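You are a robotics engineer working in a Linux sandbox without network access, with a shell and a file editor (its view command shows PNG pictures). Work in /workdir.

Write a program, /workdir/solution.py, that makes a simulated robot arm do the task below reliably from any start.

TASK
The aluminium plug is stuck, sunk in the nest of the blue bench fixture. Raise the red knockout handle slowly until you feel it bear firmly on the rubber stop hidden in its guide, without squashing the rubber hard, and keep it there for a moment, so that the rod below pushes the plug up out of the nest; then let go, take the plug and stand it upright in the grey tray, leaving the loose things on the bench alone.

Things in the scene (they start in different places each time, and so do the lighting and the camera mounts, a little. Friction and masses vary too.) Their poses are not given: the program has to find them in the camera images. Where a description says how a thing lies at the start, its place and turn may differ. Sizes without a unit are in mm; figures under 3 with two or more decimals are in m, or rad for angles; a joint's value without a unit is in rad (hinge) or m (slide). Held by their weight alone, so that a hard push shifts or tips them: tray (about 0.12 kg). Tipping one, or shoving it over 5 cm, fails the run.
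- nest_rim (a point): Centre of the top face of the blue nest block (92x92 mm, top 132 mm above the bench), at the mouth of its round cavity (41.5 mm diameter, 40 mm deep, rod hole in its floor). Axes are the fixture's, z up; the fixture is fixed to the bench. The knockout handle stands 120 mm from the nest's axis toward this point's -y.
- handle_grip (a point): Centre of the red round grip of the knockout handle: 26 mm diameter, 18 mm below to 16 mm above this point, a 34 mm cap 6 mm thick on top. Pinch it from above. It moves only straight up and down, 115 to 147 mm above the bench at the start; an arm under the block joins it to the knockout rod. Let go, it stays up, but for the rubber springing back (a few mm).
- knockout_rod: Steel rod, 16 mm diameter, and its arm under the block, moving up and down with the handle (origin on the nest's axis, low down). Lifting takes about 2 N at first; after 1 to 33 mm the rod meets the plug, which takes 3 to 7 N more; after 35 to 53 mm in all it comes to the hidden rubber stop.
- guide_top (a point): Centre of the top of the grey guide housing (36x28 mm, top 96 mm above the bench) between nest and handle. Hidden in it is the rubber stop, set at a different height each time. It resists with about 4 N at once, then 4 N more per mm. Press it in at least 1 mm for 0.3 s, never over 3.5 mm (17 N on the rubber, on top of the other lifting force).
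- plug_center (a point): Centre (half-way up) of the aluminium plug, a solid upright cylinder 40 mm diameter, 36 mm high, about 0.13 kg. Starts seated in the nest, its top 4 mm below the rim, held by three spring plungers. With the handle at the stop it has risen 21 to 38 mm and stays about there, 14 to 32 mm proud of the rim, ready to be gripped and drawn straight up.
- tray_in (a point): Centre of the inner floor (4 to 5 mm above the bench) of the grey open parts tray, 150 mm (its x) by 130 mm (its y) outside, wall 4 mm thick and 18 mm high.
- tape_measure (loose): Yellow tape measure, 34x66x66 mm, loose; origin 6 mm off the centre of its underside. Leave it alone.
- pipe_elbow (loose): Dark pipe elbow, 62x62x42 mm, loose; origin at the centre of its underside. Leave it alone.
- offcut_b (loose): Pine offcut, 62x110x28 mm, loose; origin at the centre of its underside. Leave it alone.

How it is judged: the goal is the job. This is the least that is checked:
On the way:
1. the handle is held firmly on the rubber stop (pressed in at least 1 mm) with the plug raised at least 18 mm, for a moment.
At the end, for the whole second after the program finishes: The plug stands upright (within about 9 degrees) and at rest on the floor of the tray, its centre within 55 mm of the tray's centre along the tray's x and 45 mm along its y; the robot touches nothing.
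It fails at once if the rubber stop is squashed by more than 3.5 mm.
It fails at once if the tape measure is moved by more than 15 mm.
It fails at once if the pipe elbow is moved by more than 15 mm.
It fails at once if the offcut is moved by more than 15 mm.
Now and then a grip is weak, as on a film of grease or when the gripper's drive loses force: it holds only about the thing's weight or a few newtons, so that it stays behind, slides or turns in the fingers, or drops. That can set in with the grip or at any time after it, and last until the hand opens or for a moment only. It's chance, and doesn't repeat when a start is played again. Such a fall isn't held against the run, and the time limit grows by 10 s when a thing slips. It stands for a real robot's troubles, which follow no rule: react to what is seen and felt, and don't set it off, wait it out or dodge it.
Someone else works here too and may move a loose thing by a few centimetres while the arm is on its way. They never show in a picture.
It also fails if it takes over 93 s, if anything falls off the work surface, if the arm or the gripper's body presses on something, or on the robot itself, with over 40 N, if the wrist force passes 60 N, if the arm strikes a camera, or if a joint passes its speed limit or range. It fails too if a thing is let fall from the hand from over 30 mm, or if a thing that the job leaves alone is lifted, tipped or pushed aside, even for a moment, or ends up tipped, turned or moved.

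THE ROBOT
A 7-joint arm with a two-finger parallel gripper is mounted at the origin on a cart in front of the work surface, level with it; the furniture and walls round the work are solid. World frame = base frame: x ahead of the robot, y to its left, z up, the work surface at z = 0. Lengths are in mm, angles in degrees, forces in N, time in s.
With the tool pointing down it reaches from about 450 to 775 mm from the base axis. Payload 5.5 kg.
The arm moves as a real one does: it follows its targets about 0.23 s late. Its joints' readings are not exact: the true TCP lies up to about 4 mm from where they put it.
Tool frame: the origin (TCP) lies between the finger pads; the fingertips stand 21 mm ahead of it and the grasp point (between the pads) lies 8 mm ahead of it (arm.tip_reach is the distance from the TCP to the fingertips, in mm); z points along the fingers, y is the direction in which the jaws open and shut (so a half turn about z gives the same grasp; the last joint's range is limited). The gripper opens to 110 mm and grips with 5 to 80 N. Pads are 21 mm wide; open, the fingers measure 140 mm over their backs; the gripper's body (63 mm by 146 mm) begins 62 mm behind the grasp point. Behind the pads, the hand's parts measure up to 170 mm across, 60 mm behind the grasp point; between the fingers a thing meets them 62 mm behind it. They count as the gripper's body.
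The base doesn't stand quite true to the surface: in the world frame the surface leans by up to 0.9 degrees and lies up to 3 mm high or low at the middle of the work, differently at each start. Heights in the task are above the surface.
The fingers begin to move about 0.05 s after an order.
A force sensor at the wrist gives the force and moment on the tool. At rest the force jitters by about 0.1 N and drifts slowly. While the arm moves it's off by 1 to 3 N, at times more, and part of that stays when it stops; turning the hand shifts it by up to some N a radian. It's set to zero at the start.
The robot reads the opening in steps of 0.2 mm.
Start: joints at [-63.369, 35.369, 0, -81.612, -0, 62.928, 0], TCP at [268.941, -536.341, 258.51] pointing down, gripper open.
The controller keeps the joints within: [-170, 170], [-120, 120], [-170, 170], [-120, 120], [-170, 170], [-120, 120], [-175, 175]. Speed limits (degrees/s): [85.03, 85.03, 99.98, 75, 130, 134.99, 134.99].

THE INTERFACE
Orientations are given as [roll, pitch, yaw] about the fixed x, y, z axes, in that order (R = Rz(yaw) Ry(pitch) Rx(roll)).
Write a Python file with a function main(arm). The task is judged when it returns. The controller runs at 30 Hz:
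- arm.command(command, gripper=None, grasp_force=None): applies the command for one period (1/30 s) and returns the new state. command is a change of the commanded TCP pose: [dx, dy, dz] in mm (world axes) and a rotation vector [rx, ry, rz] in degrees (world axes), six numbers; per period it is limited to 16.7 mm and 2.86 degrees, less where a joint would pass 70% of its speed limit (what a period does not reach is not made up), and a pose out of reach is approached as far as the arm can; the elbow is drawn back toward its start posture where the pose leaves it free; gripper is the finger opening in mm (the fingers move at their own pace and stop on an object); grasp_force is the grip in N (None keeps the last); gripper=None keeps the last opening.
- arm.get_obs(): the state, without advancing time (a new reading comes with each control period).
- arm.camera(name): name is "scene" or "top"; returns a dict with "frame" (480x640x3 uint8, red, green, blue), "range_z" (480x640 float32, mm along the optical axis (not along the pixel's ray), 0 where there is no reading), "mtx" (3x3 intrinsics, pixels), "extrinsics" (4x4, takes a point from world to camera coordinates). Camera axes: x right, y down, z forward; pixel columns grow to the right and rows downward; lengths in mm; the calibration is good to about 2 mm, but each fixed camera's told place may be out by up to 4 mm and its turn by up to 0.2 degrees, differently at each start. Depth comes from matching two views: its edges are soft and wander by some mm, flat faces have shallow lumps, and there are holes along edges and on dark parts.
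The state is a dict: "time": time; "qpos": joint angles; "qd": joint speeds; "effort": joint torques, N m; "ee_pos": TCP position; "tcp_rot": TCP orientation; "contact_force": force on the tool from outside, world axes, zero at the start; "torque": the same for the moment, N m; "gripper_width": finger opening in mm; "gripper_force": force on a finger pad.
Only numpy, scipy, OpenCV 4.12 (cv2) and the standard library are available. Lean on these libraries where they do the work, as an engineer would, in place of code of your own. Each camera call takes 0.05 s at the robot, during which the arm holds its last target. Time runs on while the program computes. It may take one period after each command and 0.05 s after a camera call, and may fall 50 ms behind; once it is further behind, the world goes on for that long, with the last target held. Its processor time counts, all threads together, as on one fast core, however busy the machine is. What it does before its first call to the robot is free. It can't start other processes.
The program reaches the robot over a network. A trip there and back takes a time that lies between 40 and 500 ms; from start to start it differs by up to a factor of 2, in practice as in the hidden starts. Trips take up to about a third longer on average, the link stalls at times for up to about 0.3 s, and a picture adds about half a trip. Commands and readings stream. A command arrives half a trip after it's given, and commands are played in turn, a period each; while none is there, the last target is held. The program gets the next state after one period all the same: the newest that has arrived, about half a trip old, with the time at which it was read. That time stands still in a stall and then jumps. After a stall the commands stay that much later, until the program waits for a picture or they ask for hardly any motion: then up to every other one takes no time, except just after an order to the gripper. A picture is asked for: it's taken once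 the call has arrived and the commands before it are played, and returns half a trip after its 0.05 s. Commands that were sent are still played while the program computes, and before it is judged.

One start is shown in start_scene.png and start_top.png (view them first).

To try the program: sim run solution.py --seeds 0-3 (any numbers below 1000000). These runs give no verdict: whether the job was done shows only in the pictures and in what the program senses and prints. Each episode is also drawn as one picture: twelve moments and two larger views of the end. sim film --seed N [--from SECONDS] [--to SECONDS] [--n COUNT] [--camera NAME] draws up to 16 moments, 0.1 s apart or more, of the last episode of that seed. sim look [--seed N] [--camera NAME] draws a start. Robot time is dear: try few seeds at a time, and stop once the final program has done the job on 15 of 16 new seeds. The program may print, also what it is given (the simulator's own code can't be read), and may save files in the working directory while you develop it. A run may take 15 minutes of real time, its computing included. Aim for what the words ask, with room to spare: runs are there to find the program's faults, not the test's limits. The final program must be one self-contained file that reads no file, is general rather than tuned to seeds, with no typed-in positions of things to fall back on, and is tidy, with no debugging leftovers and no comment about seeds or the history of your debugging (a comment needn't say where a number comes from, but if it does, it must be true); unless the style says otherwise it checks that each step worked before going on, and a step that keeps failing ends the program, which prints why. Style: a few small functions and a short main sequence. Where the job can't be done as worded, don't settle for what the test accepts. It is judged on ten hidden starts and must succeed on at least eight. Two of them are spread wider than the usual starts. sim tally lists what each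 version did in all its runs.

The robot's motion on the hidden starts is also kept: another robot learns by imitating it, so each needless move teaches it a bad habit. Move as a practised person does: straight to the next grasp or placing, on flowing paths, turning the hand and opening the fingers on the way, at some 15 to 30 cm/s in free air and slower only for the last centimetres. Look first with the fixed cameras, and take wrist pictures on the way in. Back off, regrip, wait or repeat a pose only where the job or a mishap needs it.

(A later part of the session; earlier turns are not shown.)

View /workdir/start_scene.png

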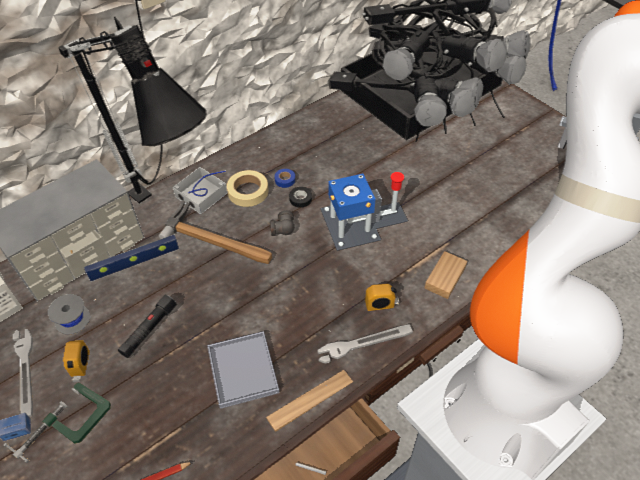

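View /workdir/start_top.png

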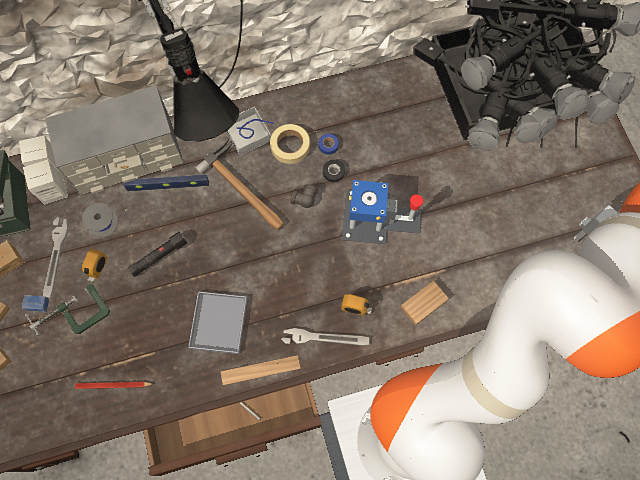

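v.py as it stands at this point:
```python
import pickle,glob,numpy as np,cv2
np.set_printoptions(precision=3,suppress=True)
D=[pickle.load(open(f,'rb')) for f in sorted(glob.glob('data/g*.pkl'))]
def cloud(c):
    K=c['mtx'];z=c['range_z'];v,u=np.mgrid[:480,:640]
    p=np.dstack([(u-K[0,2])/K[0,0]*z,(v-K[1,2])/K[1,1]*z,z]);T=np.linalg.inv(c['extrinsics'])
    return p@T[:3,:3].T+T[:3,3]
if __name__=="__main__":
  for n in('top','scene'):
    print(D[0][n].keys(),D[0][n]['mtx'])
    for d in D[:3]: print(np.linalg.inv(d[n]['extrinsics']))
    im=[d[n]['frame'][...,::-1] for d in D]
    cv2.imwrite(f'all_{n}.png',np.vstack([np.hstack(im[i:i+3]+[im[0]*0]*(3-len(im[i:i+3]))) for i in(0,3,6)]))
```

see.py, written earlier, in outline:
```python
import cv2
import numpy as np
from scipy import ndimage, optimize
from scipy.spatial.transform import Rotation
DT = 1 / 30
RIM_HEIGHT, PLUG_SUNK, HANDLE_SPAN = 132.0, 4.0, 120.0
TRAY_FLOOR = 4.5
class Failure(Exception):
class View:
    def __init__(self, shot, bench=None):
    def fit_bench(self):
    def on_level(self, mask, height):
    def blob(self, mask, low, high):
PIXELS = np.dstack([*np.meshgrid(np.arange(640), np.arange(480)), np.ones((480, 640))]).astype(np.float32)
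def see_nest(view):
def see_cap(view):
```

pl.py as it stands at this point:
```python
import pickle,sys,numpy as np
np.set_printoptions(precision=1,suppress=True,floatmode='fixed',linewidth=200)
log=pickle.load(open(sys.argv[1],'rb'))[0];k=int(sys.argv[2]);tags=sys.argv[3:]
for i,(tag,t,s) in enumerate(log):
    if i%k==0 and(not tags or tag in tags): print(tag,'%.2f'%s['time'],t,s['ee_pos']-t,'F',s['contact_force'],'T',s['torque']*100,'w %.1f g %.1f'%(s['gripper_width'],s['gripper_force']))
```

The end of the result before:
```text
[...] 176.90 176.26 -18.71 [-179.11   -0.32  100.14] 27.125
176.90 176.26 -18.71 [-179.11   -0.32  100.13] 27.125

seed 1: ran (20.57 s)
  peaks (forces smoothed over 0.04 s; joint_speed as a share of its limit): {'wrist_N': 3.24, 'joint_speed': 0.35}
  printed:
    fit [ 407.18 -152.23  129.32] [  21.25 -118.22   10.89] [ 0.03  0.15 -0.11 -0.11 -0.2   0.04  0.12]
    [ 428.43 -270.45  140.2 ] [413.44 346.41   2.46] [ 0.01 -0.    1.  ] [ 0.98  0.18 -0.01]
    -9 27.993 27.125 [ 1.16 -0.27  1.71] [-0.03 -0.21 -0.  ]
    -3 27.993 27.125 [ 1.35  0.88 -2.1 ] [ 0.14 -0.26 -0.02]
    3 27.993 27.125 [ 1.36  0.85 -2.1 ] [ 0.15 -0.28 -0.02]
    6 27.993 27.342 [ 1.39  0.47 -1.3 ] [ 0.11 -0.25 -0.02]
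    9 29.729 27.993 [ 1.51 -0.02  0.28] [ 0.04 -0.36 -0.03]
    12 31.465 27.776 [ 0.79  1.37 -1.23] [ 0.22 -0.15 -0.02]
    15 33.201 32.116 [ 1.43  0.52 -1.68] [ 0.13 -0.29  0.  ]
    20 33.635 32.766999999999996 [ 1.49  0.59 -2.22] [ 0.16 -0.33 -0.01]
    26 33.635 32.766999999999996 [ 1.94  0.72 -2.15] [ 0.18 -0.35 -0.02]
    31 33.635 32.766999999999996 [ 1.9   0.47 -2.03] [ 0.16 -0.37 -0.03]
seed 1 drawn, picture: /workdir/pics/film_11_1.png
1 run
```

```bash
cd /workdir; cat > t2.py <<'E'
from v import D
from see import *
import time,pickle
np.set_printoptions(precision=1,suppress=True)
CELL=3.
def rim_kernel(angle):
    u,v=np.mgrid[-38:39,-38:39]*CELL
    c,s=np.cos(angle),np.sin(angle)
    out=np.maximum(abs(c*u+s*v)-73,abs(c*v-s*u)-63)
    wall,beside=abs(out)<3.5,abs(abs(out)-11)<3.5
    return (wall/wall.sum()-beside/beside.sum()).astype(np.float32)
KS=[rim_kernel(a) for a in np.radians(np.arange(0,180,5))]
def tray2(view,centre,span):
    n=int(span/CELL)+38
    gx,gy=np.mgrid[-n:n+1,-n:n+1]*CELL+np.reshape(centre,(2,1,1))
    b=view.bench
    P=np.dstack([gx,gy,14-b[0]*gx-b[1]*gy-b[3]])-view.eye
    q=(P@np.linalg.inv(view.to_ray).T).astype(np.float32);uv=q[...,:2]/q[...,2:]
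    ok=(view.near&(abs(view.height-8)<20)).astype(np.float32)
    w=cv2.remap(ok,uv,None,cv2.INTER_LINEAR);h=cv2.remap(view.height*ok,uv,None,cv2.INTER_LINEAR)
    mean=cv2.blur(h,(11,11))/(cv2.blur(w,(11,11))+1e-3)
    ridge=np.clip(h-w*mean,-4,5)
    sc=np.max([cv2.matchTemplate(ridge,k,cv2.TM_CCORR) for k in KS],0)
    i=np.unravel_index(sc.argmax(),sc.shape);s=sc.max()
    sc[max(i[0]-5,0):i[0]+6,max(i[1]-5,0):i[1]+6]=0
    return np.array([gx[i[0]+38,0],gy[0,i[1]+38]]),round(float(s),1),round(float(sc.max()),1)
for d in D:
  for n in d:
    v=View(d[n]);t=time.time();print(n,see_tray(v),tray2(v,(550,100),380),round(time.time()-t,3))
s=pickle.load(open('data/log510.pkl','rb'))[1][2]
for n in s:
    v=View(s[n]);t=time.time();print(n,tray2(v,(440,300),80),time.time()-t)
E
OMP_NUM_THREADS=1 python3 t2.py
```

```text
scene [466.9 320.3   2.3] (array([466., 319.]), 5.8, 2.9) 0.04
top [464.2 317.3  -1.5] (array([463., 316.]), 4.2, 2.2) 0.036
scene [423.  322.8   6.6] (array([421., 322.]), 5.7, 3.0) 0.036
top [428.5 319.9   9.3] (array([430., 322.]), 4.4, 2.3) 0.037
scene [479.6 288.4   3.2] (array([478., 292.]), 5.6, 2.8) 0.036
top [483.7 283.8   6.2] (array([481., 286.]), 4.4, 2.3) 0.037
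scene [416.7 344.7   2.7] (array([415., 343.]), 6.1, 3.0) 0.037
top [410.1 348.1   2.3] (array([412., 349.]), 4.3, 2.4) 0.038
scene [589.6 278.1   8.3] (array([586., 277.]), 5.4, 2.9) 0.036
top [586.  275.1   1. ] (array([586., 277.]), 4.1, 2.1) 0.034
scene [481.6 215.7  11. ] (array([481., 214.]), 5.6, 2.9) 0.034
top [478.9 214.2  11.9] (array([478., 214.]), 3.6, 2.1) 0.036
scene [465.7 299.9   5.7] (array([463., 298.]), 5.7, 2.8) 0.039
top [460.  299.1   5.5] (array([460., 298.]), 3.5, 1.9) 0.037
scene [428.6 338.3   9.8] (array([427., 337.]), 5.4, 2.6) 0.039
top [433.3 337.1  12. ] (array([433., 337.]), 4.2, 2.1) 0.036
scene (array([419., 324.]), 4.8, 2.8) 0.023684978485107422
top (array([428., 315.]), 1.0, 1.0) 0.023754596710205078
```

```bash
cd /workdir; cat > p1.py <<'E'
"""Knock the plug out of the fixture's nest with the red handle and stand it in the tray.

Lengths are in mm, forces in N, times in s; "height" always means height above the bench.
"""
import cv2
import numpy as np
from scipy import ndimage, optimize
from scipy.spatial.transform import Rotation

DT = 1 / 30
TIP = 21.0                  # from the TCP to the fingertips
OPEN = 70.0                 # finger opening round the handle or the plug
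FAST = 270.0                # speed in free air
TRIES = 4

RIM = 132.0                 # height of the nest's rim
HANDLE_SPAN = 120.0         # from the nest's axis to the handle's
CAP_DEPTH = 43.0            # fingertips below the top of the cap when the handle is gripped
FREE_TRAVEL = 33.0          # the rubber is never met within this much lift
MAX_TRAVEL = 66.0           # lifting the hand further than this means that the grip is sliding
RUBBER_ONSET, RUBBER_RATE = 4.0, 4.0
PRESS, FIRM = 12.0, 9.0     # force on the rubber: aimed for (2 mm in), and the least accepted
PLUG_RADIUS, PLUG_LENGTH = 20.0, 36.0
TRAY_FLOOR, TRAY_WALL = 4.5, 18.0

PIXELS = np.dstack([*np.meshgrid(np.arange(640), np.arange(480)), np.ones((480, 640))]).astype(np.float32)


class Failure(Exception):
    """A step that cannot be made to work."""


def unit(vector):
    return vector / np.linalg.norm(vector)


# ---------------------------------------------------------------- seeing

class View:
    """One picture, with each pixel's place in the world and its height above the bench."""

    def __init__(self, shot, bench=None):
        self.rgb = shot["frame"]
        self.hue, self.sat, self.val = cv2.split(cv2.cvtColor(self.rgb, cv2.COLOR_RGB2HSV))
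        pose = np.linalg.inv(shot["extrinsics"])
        self.eye, self.to_ray = pose[:3, 3], pose[:3, :3] @ np.linalg.inv(shot["mtx"])
        self.xyz = cv2.transform(PIXELS * shot["range_z"][..., None], np.c_[self.to_ray, self.eye])
        x, y, _ = cv2.split(self.xyz)
        self.near = (shot["range_z"] > 0) & (x > 230) & (x * x + y * y < 850 ** 2)
        self.bench = self.fit_bench() if bench is None else bench
        self.height = cv2.transform(self.xyz, self.bench[None])

    def fit_bench(self):
        """The plane whose product with (x, y, z, 1) is the height above the bench."""
        points = self.xyz[self.near & (abs(self.xyz[..., 2]) < 25)][::7].astype(float)
        basis = np.c_[points[:, :2], np.ones(len(points))]
        keep = np.ones(len(points), bool)
        for _ in range(6):
            fit = np.linalg.lstsq(basis[keep], points[keep, 2], rcond=None)[0]
            miss = points[:, 2] - basis @ fit
            keep = abs(miss) < 2.2 * miss[keep].std()
        return np.array([-fit[0], -fit[1], 1.0, -fit[2]])

    def on_level(self, mask, height):
        """The middle of the masked pixels, taking them to lie at the given height."""
        ray = self.to_ray @ PIXELS[mask].mean(0)
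        return self.eye + ray * (height - self.bench @ [*self.eye, 1]) / (ray @ self.bench[:3])

    def project(self, points):
        """Pixel coordinates of world points."""
        scaled = ((points - self.eye) @ np.linalg.inv(self.to_ray).T).astype(np.float32)
        return scaled[..., :2] / scaled[..., 2:]

    def blob(self, mask, low, high):
        """The connected part of the mask with the most pixels between two heights, or None."""
        _, labels = cv2.connectedComponents(mask.astype(np.uint8))
        votes = np.bincount(labels[mask & self.near & (self.height > low) & (self.height < high)], minlength=1)
        return labels == votes.argmax() if votes.max() >= 25 else None


def see_fixture(view):
    """The centre of the nest's rim and the direction from the camera to the handle's cap, or None."""
    block = view.blob((view.hue > 95) & (view.hue < 122) & (view.sat > 100), RIM - 15, RIM + 15)
    red = view.blob(((view.hue < 8) | (view.hue > 171)) & (view.sat > 140), 100, 225)
    if block is None or red is None:
        return None
    plug = view.blob(ndimage.binary_fill_holes(block) & ~block, RIM - 20, RIM + 15)
    if plug is None:
        return None
    cap = red & (view.val > 0.82 * np.percentile(view.val[red], 90))
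    return view.on_level(plug, RIM - 2) + [0, 0, 2], unit(view.to_ray @ PIXELS[cap].mean(0))


def find_fixture(views):
    """The nest's rim centre and the vector from it to the top of the handle's cap, or None."""
    seen = [(view.eye, *found) for view in views if (found := see_fixture(view))]
    if not seen:
        return None

    def misfit(to_cap):
        off_rays = [np.cross(nest + to_cap - eye, ray) for eye, nest, ray in seen]
        return np.r_[np.ravel(off_rays), np.hypot(*to_cap[:2]) - HANDLE_SPAN]

    eye, nest, ray = seen[0]
    fit = optimize.least_squares(misfit, eye + ray * (nest[2] + 20 - eye[2]) / ray[2] - nest)
    return (np.mean([s[1] for s in seen], 0), fit.x) if abs(fit.fun).max() < 5 else None


def wall_pattern(angle):
    """Matched filter for the tray's wall, on a 3 mm grid."""
    u, v = np.mgrid[-38:39, -38:39] * 3.0
    c, s = np.cos(angle), np.sin(angle)
    outward = np.maximum(abs(c * u + s * v) - 73, abs(c * v - s * u) - 63)
    wall, beside = abs(outward) < 3.5, abs(abs(outward) - 11) < 3.5
    return (wall / wall.sum() - beside / beside.sum()).astype(np.float32)


WALL_PATTERNS = [wall_pattern(angle) for angle in np.radians(np.arange(0, 180, 5))]


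def find_tray(view, around, span):
    """The tray's centre (x, y) within `span` of `around`, or None. Part of it may be hidden."""
    cells = int(span / 3) + 38
    x, y = np.mgrid[-cells:cells + 1, -cells:cells + 1] * 3.0 + np.reshape(around, (2, 1, 1))
    a, b, _, d = view.bench
    where = view.project(np.dstack([x, y, TRAY_WALL - 4 - a * x - b * y - d]))
    low = (view.near & (abs(view.height - 8) < 20)).astype(np.float32)
    weight, height = (cv2.remap(image, where, None, cv2.INTER_LINEAR) for image in (low, low * view.height))
    level = cv2.blur(height, (11, 11)) / (cv2.blur(weight, (11, 11)) + 1e-3)
    ridges = np.clip(height - weight * level, -4, 5)
    score = np.max([cv2.matchTemplate(ridges, pattern, cv2.TM_CCORR) for pattern in WALL_PATTERNS], 0)
    row, column = np.add(np.unravel_index(score.argmax(), score.shape), 38)
    return np.array([x[row, column], y[row, column]]) if score.max() > 3.5 else None


class Scene:
    """Where the bench, the fixture and the tray are."""

    def __init__(self, arm):
        self.arm = arm
        for _ in range(TRIES):
            self.first = {name: View(arm.camera(name)) for name in ("scene", "top")}
            fixture = find_fixture(self.first.values())
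            self.tray = find_tray(self.first["scene"], (500, 100), 400)
            if fixture is not None and self.tray is not None:
                break
        else:
            raise Failure("cannot see the " + ("fixture" if fixture is None else "tray"))
        self.nest, self.to_cap = fixture[0][:2], fixture[1]
        self.bench = np.mean([view.bench for view in self.first.values()], 0)
        self.up = unit(self.bench[:3])
        # The bench is within 3 mm of z = 0 mid-work, which is better than the cameras know it.
        self.bench[3] += 0.7 * self.at((self.nest + self.tray) / 2, 0)[2]

    def at(self, place, height):
        """The world point at the given height over (x, y)."""
        return np.array([*place[:2], height - self.bench @ [*place[:2], 0, 1]])

    def look(self, name):
        return View(self.arm.camera(name), self.first[name].bench)

    def update_tray(self):
        tray = find_tray(self.look("scene"), self.tray, 80)
        if tray is not None and np.linalg.norm(tray - self.tray) > 8:
            print("the tray has moved by", np.round(tray - self.tray))
            self.tray = tray

E
cat > p3.py <<'E'

# ---------------------------------------------------------------- moving

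class Hand:
    """The gripper: its latest readings, the pose commanded so far, and basic moves."""

    def __init__(self, arm):
        self.arm = arm
        self.read(arm.get_obs())
        self.target, self.turn = self.pos, self.true_turn

    def read(self, state):
        self.time, self.pos, self.force = state["time"], state["ee_pos"], state["contact_force"]
        self.width = state["gripper_width"]
        self.true_turn = Rotation.from_euler("xyz", state["tcp_rot"], degrees=True)

    def step(self, move=(0, 0, 0), spin=(0, 0, 0), **grip):
        self.read(self.arm.command([*move, *np.degrees(spin)], **grip))
        self.target, self.turn = self.target + move, Rotation.from_rotvec(spin) * self.turn

    def until(self, done, limit, **grip):
        """Hold the target until done() or for `limit` seconds; tells whether it is done."""
        for _ in range(round(limit / DT)):
            self.step(**grip)
            if done():
                return True
        return False

    def glide(self, legs, turn=None, abort=lambda: False, **grip):
        """Flow through (point, speed) legs with rounded corners, turning on the longest leg.

        Returns False if abort() ended the move.
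        """
        points = np.array([self.target] + [point for point, _ in legs])
        spin = np.zeros(3) if turn is None else (turn * self.turn.inv()).as_rotvec()
        lengths = np.linalg.norm(np.diff(points, axis=0), axis=1)
        spans, longest = lengths / [speed for _, speed in legs], lengths.argmax()
        spans[longest] = max(spans[longest], np.linalg.norm(spin) / np.radians(45))
        times = np.r_[0, np.cumsum(spans)]
        ticks = np.arange(-6 * DT, times[-1] + 7 * DT, DT)
        knots = np.c_[points, np.arange(len(points)) > longest]
        path = np.column_stack([np.interp(ticks, times, column) for column in knots.T])
        path = ndimage.convolve1d(path, np.hanning(15) / 7, axis=0, mode="nearest")
        rest = self.force
        for change in np.diff(path, axis=0):
            self.step(change[:3], spin * change[3], **grip)
            if np.linalg.norm(self.force - rest) > 25:
                self.step(self.pos - self.target)
                raise Failure(f"the hand ran into something at {np.round(self.pos)}")
            if abort():
                return False
        return True

    def settle(self):
        if not self.until(lambda: np.linalg.norm(self.pos - self.target) < 1, 2.0):
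            raise Failure(f"the arm does not reach {np.round(self.target)}")

    def lower(self, goal, up, lead, **grip):
        """Feel down to `goal`, the target at most `lead` below the hand; True if it touched."""
        rest, end = self.force, self.time + 8
        while (self.pos - goal) @ up > 0.7 and self.time < end:
            if (self.force - rest) @ up > 4:
                self.step(up * ((self.pos - self.target) @ up + 1))
                return True
            room = min(lead - (self.pos - self.target) @ up, (self.target - goal) @ up)
            self.step(-up * np.clip(room, 0, lead / 5), **grip)
        return False

    def give_way(self, rest):
        """A step along the jaws that relieves the sideways force of an off-centre grip."""
        jaws = self.turn.apply([0, 1, 0])
        push = (self.force - rest) @ jaws
        relief = (push - np.clip(push, -1, 1)) / 7
        return jaws * 0.25 * (relief + (self.pos - self.target) @ jaws) if relief else np.zeros(3)

    def pinch(self, narrowest, widest):
        """Close gently, centre on the thing by feel, then grip firmly; True if its width is right."""
        rest, steady = self.force, 0
        for _ in range(60):
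            before = self.width
            self.step(self.give_way(rest), gripper=0, grasp_force=10)
            centred = abs((self.force - rest) @ self.turn.apply([0, 1, 0])) < 4
            steady = steady + 1 if centred and self.width < widest and abs(self.width - before) < 0.3 else 0
            if steady >= 2:
                break
        for _ in range(3):
            self.step(self.give_way(rest), grasp_force=40)
        return narrowest < self.width < widest

    def release(self, opening=OPEN):
        if not self.until(lambda: self.width > opening - 8, 2.0, gripper=opening, grasp_force=40):
            raise Failure("the fingers do not open")


def pointing(along, jaws):
    """The hand's orientation with the fingers `along` and the jaws as near to `jaws` as that allows."""
    across = unit(np.cross(jaws, along))
    return Rotation.from_matrix(np.c_[across, np.cross(along, across), along])


def round_base(start, end, speed):
    """Legs from start to end, bowed outward if the straight line would pass too near the base."""
    middle = (start + end) / 2
    middle[:2] *= max(1, min(470, np.hypot(*start[:2]), np.hypot(*end[:2])) / np.hypot(*middle[:2]))
    return [(middle, speed), (end, speed)]


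# ---------------------------------------------------------------- the job

def press_stop(hand, up, rest, free_travel, load):
    """Lift the gripped handle onto the rubber and hold it there.

    The target never leads the hand by more than the rubber may still yield, so late
    readings cannot squash it. `load` is the lifting force without the rubber, as far as known.
    Returns whether the stop was held (False: the grip slid) and the updated load.
    """
    start, width, end = hand.pos, hand.width, hand.time + 30
    trace, free_at, firm_since = [], 0.0, None
    while hand.time < end:
        risen, pull = (hand.pos - start) @ up, (rest - hand.force) @ up
        if risen > MAX_TRAVEL or abs(hand.width - width) > 1.5:
            break
        trace.append((risen, pull))
        behind = [force for height, force in trace if 4 < risen - height < 8]
        if len(behind) > 3:
            load = np.clip(np.median(behind), load, 9)
        rubber = pull - load
        if rubber < 2:
            free_at = risen
        room = (PRESS - max(rubber, RUBBER_ONSET)) / RUBBER_RATE
        if rubber >= FIRM:
            room = min(room, max(0, 2.9 - (risen - free_at)))
        if rubber < FIRM or pull < 13:
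            firm_since = None
        elif firm_since is None:
            firm_since = hand.time
        elif hand.time - firm_since > 0.9:
            print(f"on the stop after {risen:.1f} mm: {rubber:.1f} N on top of {load:.1f} N")
            return True, load
        lead = (hand.target - hand.pos) @ up - pull / 35      # the arm gives about 1 mm to 35 N
        climb = np.clip(0.6 * (max(room, free_travel - risen) - lead), -0.5, 15 * DT)
        hand.step(up * climb + hand.give_way(rest))
    return False, load


def knock_out(hand, scene):
    """Raise the handle to its stop and let go of it; the hand stays round it."""
    up = scene.up
    cap = scene.at(scene.nest, RIM) + scene.to_cap
    grip = cap + up * (TIP - CAP_DEPTH)
    jaws = np.cross(scene.to_cap, up)
    jaws *= np.sign(jaws @ hand.turn.apply([0, 1, 0]))
    hand.glide([(cap + up * (TIP + 30), FAST), (grip + up * 15, 160), (grip, 80)], pointing(-up, jaws), gripper=OPEN)
    free_travel, load = FREE_TRAVEL, 4.0
    for _ in range(TRIES):
        hand.settle()
        rest, start, held = hand.force, hand.target, False
        if hand.pinch(24, 36):
            scene.nest = scene.nest + (hand.target - start)[:2]
            held, load = press_stop(hand, up, rest, free_travel, load)
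        hand.release()
        if held:
            return
        print("the grip on the handle did not hold; gripping it again")
        free_travel = 0
        hand.glide([(hand.target - up * np.clip((hand.target - grip) @ up, 0, 12), 80)])
    raise Failure("the handle cannot be brought onto its stop")


def take_from_nest(hand, scene, clearance):
    """Grip the raised plug with the fingertips just clear of the rim; True if it is gripped."""
    grip = scene.at(scene.nest, RIM + TIP + clearance)
    hand.glide([(grip + scene.up * 5, 170)], gripper=OPEN)
    hand.until(lambda: np.linalg.norm(hand.pos - hand.target) < 6, 1.0)
    hand.lower(grip, scene.up, lead=1.8)
    hand.settle()
    return hand.pinch(36, 43)


def stand_in_tray(hand, scene):
    up = scene.up
    def lost():
        return hand.width < 33
    clear = hand.target + up * 50
    hover = scene.at(scene.tray, TRAY_FLOOR + TIP + 65)
    legs = [(hand.target + up * 15, 70), (clear, 160), *round_base(clear, hover + up * 50, FAST), (hover, 200)]
    if not hand.glide(legs, abort=lost):
        return False
    scene.update_tray()
    floor = scene.at(scene.tray, TRAY_FLOOR + TIP)
    hand.glide([(floor + up * 38, 120)], abort=lost)
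    hand.lower(floor + up * 7, up, lead=8, grasp_force=6)
    hand.release(60)
    hand.glide([(floor + up * 120, 220)])
    return True


def main(arm):
    try:
        hand, scene = Hand(arm), Scene(arm)
        knock_out(hand, scene)
        take_from_nest(hand, scene, 6.5)
        stand_in_tray(hand, scene)
    except Failure as why:
        print("stopped:", why)
E
cat > wrap.py <<'E'

import pickle, sys
_main = main
class Spy:
    def __init__(s, arm): s.a=arm; s.log=[]; s.shots=[]; s.t=arm.get_obs()['ee_pos'].copy(); s.s=arm.get_obs(); s.n=0
    def get_obs(s): return s.a.get_obs()
    def camera(s,n):
        c=s.a.camera(n); s.shots.append((len(s.log),n,c)); return c
    def command(s,c,**g):
        f=sys._getframe(2); tag=f.f_code.co_name+':'+f.f_back.f_code.co_name
        g=meddle(s,tag,g)
        s.s=s.a.command(c,**g); s.t=s.t+c[:3]; s.log.append((tag,s.t,s.s)); return s.s
def meddle(s,tag,g): return g
def after(s): pass
def main(arm):
    s=Spy(arm)
    try: _main(s); after(s)
    finally:
        name=f"/workdir/data/L{s.log[min(150,len(s.log)-1)][1][0]:.0f}.pkl"; print(name)
        pickle.dump((s.log,s.shots),open(name,"wb"))
E
cat > end.py <<'E'
def after(s):
    for _ in range(20): s.a.command([0]*6)
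    s.camera('scene'); s.camera('top')
E
cat p1.py p3.py wrap.py end.py > dev.py; sim run dev.py --seeds 0-2
```

```text
seed 0: ran (18.87 s)
  peaks (forces smoothed over 0.04 s; joint_speed as a share of its limit): {'wrist_N': 58.59, 'joint_speed': 0.42}
  printed:
    on the stop after 38.8 mm: 10.2 N on top of 5.1 N
    /workdir/data/L510.pkl
seed 1: ran (20.92 s)
  peaks (forces smoothed over 0.04 s; joint_speed as a share of its limit): {'wrist_N': 51.39, 'joint_speed': 0.38}
  printed:
    on the stop after 53.0 mm: 12.5 N on top of 4.8 N
    /workdir/data/L429.pkl
seed 2: ran (20.56 s, 0.05 s of it while the program computed)
  peaks (forces smoothed over 0.04 s; joint_speed as a share of its limit): {'wrist_N': 17.47, 'joint_speed': 0.38}; upsets: ['tray was moved 19 mm at 14.1 s']
  printed:
    on the stop after 43.7 mm: 11.3 N on top of 4.7 N
    the tray has moved by [15. -9.]
    /workdir/data/L572.pkl
seed 0 drawn, picture: /workdir/pics/film_14_0.png
seed 1 drawn, picture: /workdir/pics/film_14_1.png
seed 2 drawn, picture: /workdir/pics/film_14_2.png
3 run
```

```bash
cd /workdir; cat > pk.py <<'E'
import pickle,sys,numpy as np,itertools
np.set_printoptions(precision=1,suppress=True,floatmode='fixed',linewidth=200)
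for f in sys.argv[1:]:
  log=pickle.load(open(f,'rb'))[0];print(f)
  for tag,g in itertools.groupby(log,lambda r:r[0]):
    g=list(g);F=np.array([r[2]['contact_force'] for r in g]);s=g[-1][2]
    print(' ',tag.ljust(30),'%.2f-%.2f'%(g[0][2]['time'],s['time']),s['ee_pos'],'maxF',F[np.linalg.norm(F,axis=1).argmax()],'w %.1f'%s['gripper_width'])
E
python3 pk.py data/L510.pkl data/L429.pkl data/L572.pkl; for f in 510 429 572; do python3 pl.py data/L$f.pkl 1 lower:stand_in_tray until:release| tail -22;echo; done
```

```text
data/L510.pkl
  glide:knock_out                0.24-3.04 [506.5 -89.7 148.6] maxF [-2.0 -1.7 -0.0] w 70.1
  until:settle                   3.08-3.34 [506.5 -89.4 140.2] maxF [ 1.7 -0.2 -0.7] w 70.1
  pinch:knock_out                3.38-4.28 [509.5 -90.7 139.6] maxF [ 16.8 -10.4   1.1] w 27.3
  press_stop:knock_out           4.31-8.74 [509.4 -90.6 178.4] maxF [  6.3   3.9 -15.7] w 27.3
  until:release                  8.78-8.97 [509.6 -91.0 178.8] maxF [  6.4   3.8 -15.5] w 63.1
  glide:take_from_nest           9.01-10.11 [550.4   7.1 165.1] maxF [ 2.3 -2.2  0.4] w 70.1
  until:take_from_nest           10.14-10.24 [553.6  15.5 163.9] maxF [ 1.8  0.7 -0.7] w 70.1
  lower:take_from_nest           10.28-11.18 [555.4  20.1 158.9] maxF [ 1.5 -0.9  0.1] w 70.1
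  until:settle                   11.21-11.21 [555.4  20.1 158.8] maxF [ 1.1 -0.7 -0.3] w 70.1
  pinch:take_from_nest           11.24-11.61 [555.5  20.0 158.3] maxF [ 1.7 -2.0  0.1] w 39.5
  glide:stand_in_tray            11.64-14.69 [422.1 321.8  74.7] maxF [ 1.4 -0.9 -2.9] w 39.3
  lower:stand_in_tray            14.72-15.62 [422.0 321.9  47.9] maxF [-0.7 -1.2 12.3] w 39.9
  until:release                  15.66-15.79 [422.1 321.9  46.3] maxF [-11.6 -10.0  73.8] w 53.2
  glide:stand_in_tray            15.82-16.66 [422.7 321.3 130.0] maxF [ 1.8 -1.6 -1.3] w 59.9
data/L429.pkl
  glide:knock_out                0.28-2.38 [ 428.2 -270.7  129.7] maxF [1.2 1.9 2.5] w 70.1
  until:settle                   2.42-2.68 [ 428.1 -270.4  120.8] maxF [-0.1  0.1 -0.9] w 70.1
  pinch:knock_out                2.72-3.12 [ 428.4 -270.4  120.0] maxF [3.5 0.9 0.3] w 27.3
  press_stop:knock_out           3.15-10.08 [ 428.9 -269.8  173.0] maxF [  0.9   6.5 -17.4] w 27.3
  until:release                  10.12-10.35 [ 429.3 -270.4  173.5] maxF [  0.9   6.4 -17.7] w 65.1
  glide:take_from_nest           10.38-11.48 [ 410.8 -167.0  164.8] maxF [-0.4  1.8  0.3] w 70.1
  until:take_from_nest           11.52-11.62 [ 408.8 -157.5  163.9] maxF [-1.0  0.5 -0.3] w 70.1
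  lower:take_from_nest           11.65-12.58 [ 407.6 -152.2  159.1] maxF [-0.4 -0.0  0.5] w 70.1
  until:settle                   12.62-12.62 [ 407.5 -152.2  159.0] maxF [-0.1 -0.1  0.4] w 70.1
  pinch:take_from_nest           12.65-13.05 [ 407.9 -152.2  158.6] maxF [7.8 1.4 1.3] w 39.1
  glide:stand_in_tray            13.08-16.79 [416.4 343.0  73.1] maxF [-0.3 -0.3 -3.6] w 39.1
  lower:stand_in_tray            16.82-17.62 [416.4 343.0  49.5] maxF [-2.3 -0.6 11.8] w 39.7
  until:release                  17.66-17.82 [416.3 343.0  48.0] maxF [-11.6  -8.3  70.7] w 55.1
  glide:stand_in_tray            17.86-18.66 [417.9 343.2 123.4] maxF [-0.1 -0.0 -1.9] w 59.9
data/L572.pkl
  glide:knock_out                0.30-3.07 [ 568.8 -143.1  136.2] maxF [-1.0 -2.2 -0.3] w 70.1
  until:settle                   3.10-3.37 [ 568.9 -142.8  127.7] maxF [-0.2 -0.1 -1.0] w 70.1
  pinch:knock_out                3.40-4.27 [ 571.4 -143.8  127.1] maxF [14.1 -4.9 -1.6] w 27.3
  press_stop:knock_out           4.30-9.53 [ 571.1 -143.7  170.8] maxF [  4.8   4.8 -16.2] w 27.3
  until:release                  9.57-9.80 [ 571.3 -144.3  171.3] maxF [  5.0   4.6 -16.1] w 66.0
  glide:take_from_nest           9.83-10.93 [606.2 -44.5 163.3] maxF [-1.1 -2.1  0.3] w 70.1
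  until:take_from_nest           10.97-11.07 [609.0 -35.8 162.6] maxF [ 0.0  1.1 -0.0] w 70.1
  lower:take_from_nest           11.10-12.00 [610.6 -31.0 157.9] maxF [-0.5 -0.6  0.1] w 70.1
  until:settle                   12.03-12.03 [610.6 -31.0 157.7] maxF [ 0.0 -0.5  0.2] w 70.1
  pinch:take_from_nest           12.07-12.43 [610.6 -31.0 157.2] maxF [ 0.0 -0.9 -0.6] w 39.3
  glide:stand_in_tray            12.47-15.66 [489.8 285.0  72.0] maxF [-0.4 -0.1 -3.0] w 39.3
  lower:stand_in_tray            15.69-17.19 [494.0 282.9  34.4] maxF [ 0.3 -0.4 -1.4] w 39.9
  until:release                  17.23-17.39 [493.9 282.9  33.9] maxF [-1.2 -0.6  4.3] w 56.0
  glide:stand_in_tray            17.43-18.32 [494.0 281.9 127.7] maxF [-0.4 -0.6 -1.9] w 59.9
lower:stand_in_tray 15.09 [422.1 321.7  55.0] [-0.0 -0.1  7.1] F [ 0.9 -0.5 -1.3] T [-2.5 -5.4 -0.5] w 39.7 g 6.0
lower:stand_in_tray 15.12 [422.1 321.7  54.1] [-0.0 -0.1  7.1] F [ 0.9 -0.7 -1.2] T [-3.2 -4.5  0.2] w 39.7 g 6.0
lower:stand_in_tray 15.16 [422.1 321.7  53.2] [-0.0 -0.1  7.1] F [ 0.8 -0.6 -1.5] T [-3.4 -5.0 -0.3] w 39.7 g 6.0
lower:stand_in_tray 15.19 [422.1 321.8  52.3] [-0.0 -0.1  7.1] F [ 1.5 -0.6 -1.2] T [-3.9 -5.2 -0.8] w 39.7 g 6.0
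lower:stand_in_tray 15.22 [422.1 321.8  51.4] [-0.0 -0.1  7.1] F [ 1.2 -0.6 -1.2] T [-3.1 -5.5  0.3] w 39.7 g 6.0
lower:stand_in_tray 15.26 [422.1 321.8  50.5] [-0.0 -0.1  7.1] F [ 1.1 -0.9 -1.5] T [-2.8 -5.6 -0.3] w 39.7 g 6.0
lower:stand_in_tray 15.29 [422.1 321.8  49.6] [-0.0 -0.1  7.1] F [ 1.2 -0.5 -1.4] T [-4.2 -6.0 -0.2] w 39.7 g 6.0
lower:stand_in_tray 15.32 [422.1 321.8  48.7] [-0.0 -0.1  7.1] F [ 1.0 -0.7 -1.7] T [-2.2 -5.8  0.4] w 39.7 g 6.0
lower:stand_in_tray 15.36 [422.1 321.8  47.8] [-0.0 -0.1  7.1] F [ 1.4 -1.1 -1.6] T [-3.3 -5.7  0.7] w 39.7 g 6.0
lower:stand_in_tray 15.39 [422.1 321.8  46.9] [-0.0 -0.1  7.1] F [ 1.3 -1.2 -1.3] T [-3.9 -4.1  0.2] w 39.7 g 6.0
lower:stand_in_tray 15.43 [422.1 321.8  46.0] [-0.0 -0.1  7.1] F [ 1.6 -0.8 -1.2] T [-2.5 -6.2  0.3] w 39.7 g 6.0
lower:stand_in_tray 15.46 [422.1 321.8  45.1] [-0.0 -0.1  7.1] F [ 1.4 -0.5 -1.1] T [-2.8 -5.1  0.4] w 39.7 g 6.0
lower:stand_in_tray 15.49 [422.0 321.8  44.2] [-0.0 -0.0  7.1] F [ 1.0 -0.9 -1.2] T [-3.5 -5.7  0.4] w 39.7 g 6.0
lower:stand_in_tray 15.53 [422.0 321.8  43.4] [ 0.0 -0.1  7.1] F [ 1.0 -0.9 -1.5] T [-3.4 -6.1 -0.5] w 39.7 g 6.0
lower:stand_in_tray 15.56 [422.0 321.9  42.4] [-0.0 -0.1  7.1] F [ 1.2 -1.3 -1.2] T [-4.3 -5.9 -0.7] w 39.7 g 6.0
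lower:stand_in_tray 15.59 [422.0 321.9  41.5] [-0.0 -0.1  7.1] F [-0.6 -2.6  7.3] T [-18.1  29.6  -1.0] w 39.7 g 6.0
lower:stand_in_tray 15.62 [422.1 321.8  49.6] [-0.0  0.1 -1.8] F [-0.7 -1.2 12.3] T [-10.5  45.8   1.1] w 39.9 g 6.0
until:release 15.66 [422.1 321.8  49.6] [-0.0  0.1 -2.6] F [-0.8 -1.1 12.1] T [-1.7 47.1 -0.3] w 39.9 g 6.0
until:release 15.69 [422.1 321.8  49.6] [ 0.1  0.2 -3.2] F [-11.6 -10.0  73.8] T [-161.9  261.9    4.1] w 39.3 g 40.1
until:release 15.72 [422.1 321.8  49.6] [ 0.1  0.3 -3.2] F [9.0 5.1 2.5] T [ 60.2 -90.8  -2.4] w 39.9 g 2.2
until:release 15.76 [422.1 321.8  49.6] [ 0.1  0.2 -3.6] F [ 2.8  0.1 -0.6] T [  4.4 -15.4  -0.4] w 46.2 g 0.0
until:release 15.79 [422.1 321.8  49.6] [ 0.0  0.1 -3.3] F [ 1.4 -0.8 -0.5] T [-4.2 -4.4 -0.0] w 53.2 g 0.0

lower:stand_in_tray 17.12 [416.4 343.0  55.0] [ 0.1 -0.0  7.1] F [-0.3  0.2 -1.1] T [ 1.6 -3.9  1.0] w 39.7 g 6.0
lower:stand_in_tray 17.16 [416.4 343.0  54.1] [ 0.1 -0.0  7.1] F [-0.1  0.3 -1.0] T [ 2.8 -2.6  0.6] w 39.7 g 6.0
lower:stand_in_tray 17.19 [416.4 343.0  53.2] [ 0.1 -0.0  7.1] F [-0.2  0.4 -1.8] T [ 1.9 -2.5 -1.3] w 39.7 g 6.0
lower:stand_in_tray 17.23 [416.4 343.0  52.3] [ 0.1 -0.0  7.2] F [-0.3  0.1 -1.7] T [ 1.3 -2.8 -0.2] w 39.7 g 6.0
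lower:stand_in_tray 17.26 [416.4 343.0  51.5] [ 0.1 -0.0  7.2] F [-0.5 -0.4 -1.4] T [ 1.4 -2.6 -0.6] w 39.7 g 6.0
lower:stand_in_tray 17.29 [416.4 343.0  50.6] [ 0.1 -0.1  7.1] F [-0.1 -0.4 -1.2] T [ 2.1 -4.4 -0.1] w 39.7 g 6.0
lower:stand_in_tray 17.32 [416.4 343.0  49.8] [ 0.1 -0.0  7.2] F [-0.3 -0.3 -1.7] T [ 2.2 -2.8 -0.4] w 39.7 g 6.0
lower:stand_in_tray 17.36 [416.3 343.0  49.0] [ 0.1 -0.0  7.1] F [-0.0 -0.4 -1.5] T [ 2.4 -3.3  0.0] w 39.7 g 6.0
lower:stand_in_tray 17.39 [416.3 343.0  48.1] [ 0.1 -0.0  7.1] F [-0.1 -0.5 -1.6] T [ 1.7 -4.1  0.2] w 39.7 g 6.0
lower:stand_in_tray 17.43 [416.3 343.0  47.3] [ 0.1 -0.0  7.2] F [-0.4 -0.3 -1.5] T [ 2.9 -3.3 -0.7] w 39.7 g 6.0
lower:stand_in_tray 17.46 [416.3 343.0  46.4] [ 0.1 -0.0  7.1] F [-0.0 -0.2 -0.9] T [ 1.6 -3.5 -0.0] w 39.7 g 6.0
lower:stand_in_tray 17.49 [416.3 343.0  45.6] [ 0.1 -0.0  7.2] F [ 0.1 -0.2 -1.2] T [ 2.1 -2.3 -0.0] w 39.7 g 6.0
lower:stand_in_tray 17.52 [416.3 343.0  44.7] [ 0.1 -0.0  7.2] F [ 0.0 -0.1 -1.1] T [ 2.3 -3.4  0.0] w 39.7 g 6.0
lower:stand_in_tray 17.56 [416.3 343.0  43.9] [ 0.1 -0.1  7.1] F [-0.2  0.1 -1.4] T [ 1.8 -3.1  1.3] w 39.7 g 6.0
lower:stand_in_tray 17.59 [416.3 343.0  43.1] [ 0.1 -0.0  7.2] F [ 1.3 -0.3 11.5] T [-18.2  -9.7   0.0] w 39.7 g 6.0
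lower:stand_in_tray 17.62 [416.4 343.0  51.2] [ 0.1  0.1 -1.7] F [-2.3 -0.6 11.8] T [-20.3  38.8  -0.4] w 39.7 g 6.0
until:release 17.66 [416.4 343.0  51.2] [ 0.0  0.1 -2.5] F [-2.3 -0.5 11.6] T [-15.2  39.8  -0.9] w 39.7 g 6.0
until:release 17.69 [416.4 343.0  51.2] [ 0.0  0.1 -3.3] F [-3.9 -2.5 40.1] T [-69.2  74.6  -1.0] w 39.3 g 40.3
until:release 17.73 [416.4 343.0  51.2] [ 0.1  0.2 -3.6] F [-11.6  -8.3  70.7] T [-215.7  261.8   -4.4] w 39.3 g 40.1
until:release 17.76 [416.4 343.0  51.2] [ 0.1  0.3 -3.7] F [-4.4 -3.4 -2.1] T [-26.0  30.5   1.1] w 42.3 g 0.0
until:release 17.79 [416.4 343.0  51.2] [ 0.0  0.1 -3.7] F [-0.1  0.1 -1.4] T [ 1.0 -3.0 -0.0] w 50.1 g 0.0
until:release 17.82 [416.4 343.0  51.2] [-0.0  0.0 -3.3] F [-0.3  0.0 -0.3] T [ 0.5 -2.2  0.4] w 55.1 g 0.0

lower:stand_in_tray 16.69 [494.0 282.9  37.1] [-0.0 -0.1  7.1] F [-0.5 -0.4  0.6] T [-0.5 -0.1 -1.5] w 39.7 g 6.0
lower:stand_in_tray 16.73 [494.0 282.9  36.2] [-0.0 -0.1  7.2] F [-0.7 -0.6  0.6] T [-0.3 -0.9 -0.2] w 39.9 g 6.0
lower:stand_in_tray 16.76 [494.0 282.9  35.4] [-0.1 -0.1  7.1] F [-0.7 -0.7  0.8] T [-0.2 -1.8 -0.4] w 39.9 g 6.0
lower:stand_in_tray 16.79 [494.0 282.9  34.5] [-0.0 -0.1  7.2] F [-0.4 -0.6  0.7] T [-0.5 -2.1 -1.1] w 39.9 g 6.0
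lower:stand_in_tray 16.82 [494.0 282.9  33.8] [-0.0 -0.1  7.0] F [-0.7 -0.4  0.9] T [-1.6 -2.2 -0.4] w 39.9 g 6.0
lower:stand_in_tray 16.86 [494.0 282.9  33.8] [-0.0 -0.1  6.2] F [-0.4 -0.6  0.9] T [-1.2 -3.6 -0.3] w 39.9 g 6.0
lower:stand_in_tray 16.89 [494.0 282.9  33.8] [ 0.0 -0.1  5.3] F [-0.5 -0.7  1.1] T [-1.9 -3.9  0.0] w 39.9 g 6.0
lower:stand_in_tray 16.93 [494.0 282.9  33.8] [-0.0 -0.0  4.4] F [-0.4 -0.5  1.2] T [-1.6 -4.2 -0.5] w 39.9 g 6.0
lower:stand_in_tray 16.96 [494.0 282.9  33.8] [-0.0 -0.1  3.6] F [-0.0 -0.1  0.5] T [-2.7 -6.9  0.5] w 39.9 g 6.0
lower:stand_in_tray 16.99 [494.0 282.9  33.8] [-0.0 -0.0  2.8] F [ 0.2 -0.6  0.3] T [-2.5 -7.9  0.4] w 39.9 g 6.0
lower:stand_in_tray 17.02 [494.0 282.9  33.8] [-0.0 -0.1  2.2] F [ 0.3 -0.4  0.3] T [-3.6 -6.7 -0.3] w 39.9 g 6.0
lower:stand_in_tray 17.06 [494.0 282.9  33.8] [-0.0 -0.0  1.7] F [ 0.2 -0.3  0.5] T [-2.5 -7.7 -0.1] w 39.9 g 6.0
lower:stand_in_tray 17.09 [494.0 282.9  33.8] [-0.0 -0.0  1.3] F [-0.0 -0.2  0.6] T [-2.7 -8.2 -0.1] w 39.9 g 6.0
lower:stand_in_tray 17.12 [494.0 282.9  33.8] [ 0.0 -0.0  1.0] F [-0.1 -0.3  0.2] T [-1.4 -6.1 -1.7] w 39.9 g 6.0
lower:stand_in_tray 17.16 [494.0 282.9  33.8] [ 0.0 -0.0  0.8] F [-0.4 -0.4  0.7] T [-2.2 -6.1 -1.7] w 39.9 g 6.0
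lower:stand_in_tray 17.19 [494.0 282.9  33.8] [-0.0 -0.0  0.6] F [-0.3 -0.5  0.6] T [-3.2 -6.2 -1.5] w 39.9 g 6.0
until:release 17.23 [494.0 282.9  33.8] [-0.0 -0.0  0.4] F [-0.1 -0.1  0.6] T [-2.9 -6.1 -1.1] w 39.9 g 6.0
until:release 17.26 [494.0 282.9  33.8] [ 0.0 -0.0  0.3] F [-1.0 -0.5  4.2] T [-7.9  8.9 -1.4] w 39.5 g 40.0
until:release 17.29 [494.0 282.9  33.8] [-0.0 -0.0  0.3] F [-1.2 -0.6  4.3] T [-10.3  11.6  -1.0] w 39.5 g 40.0
until:release 17.32 [494.0 282.9  33.8] [-0.0 -0.0  0.2] F [-0.2 -0.1 -0.1] T [ 0.1 -2.1 -1.0] w 44.3 g 0.0
until:release 17.36 [494.0 282.9  33.8] [-0.0 -0.0  0.2] F [-0.4 -0.2  0.1] T [-0.7 -0.4 -1.2] w 51.9 g 0.0
until:release 17.39 [494.0 282.9  33.8] [-0.0 -0.0  0.1] F [-0.3 -0.3  0.1] T [ 0.1 -1.1  0.6] w 56.0 g 0.0
```

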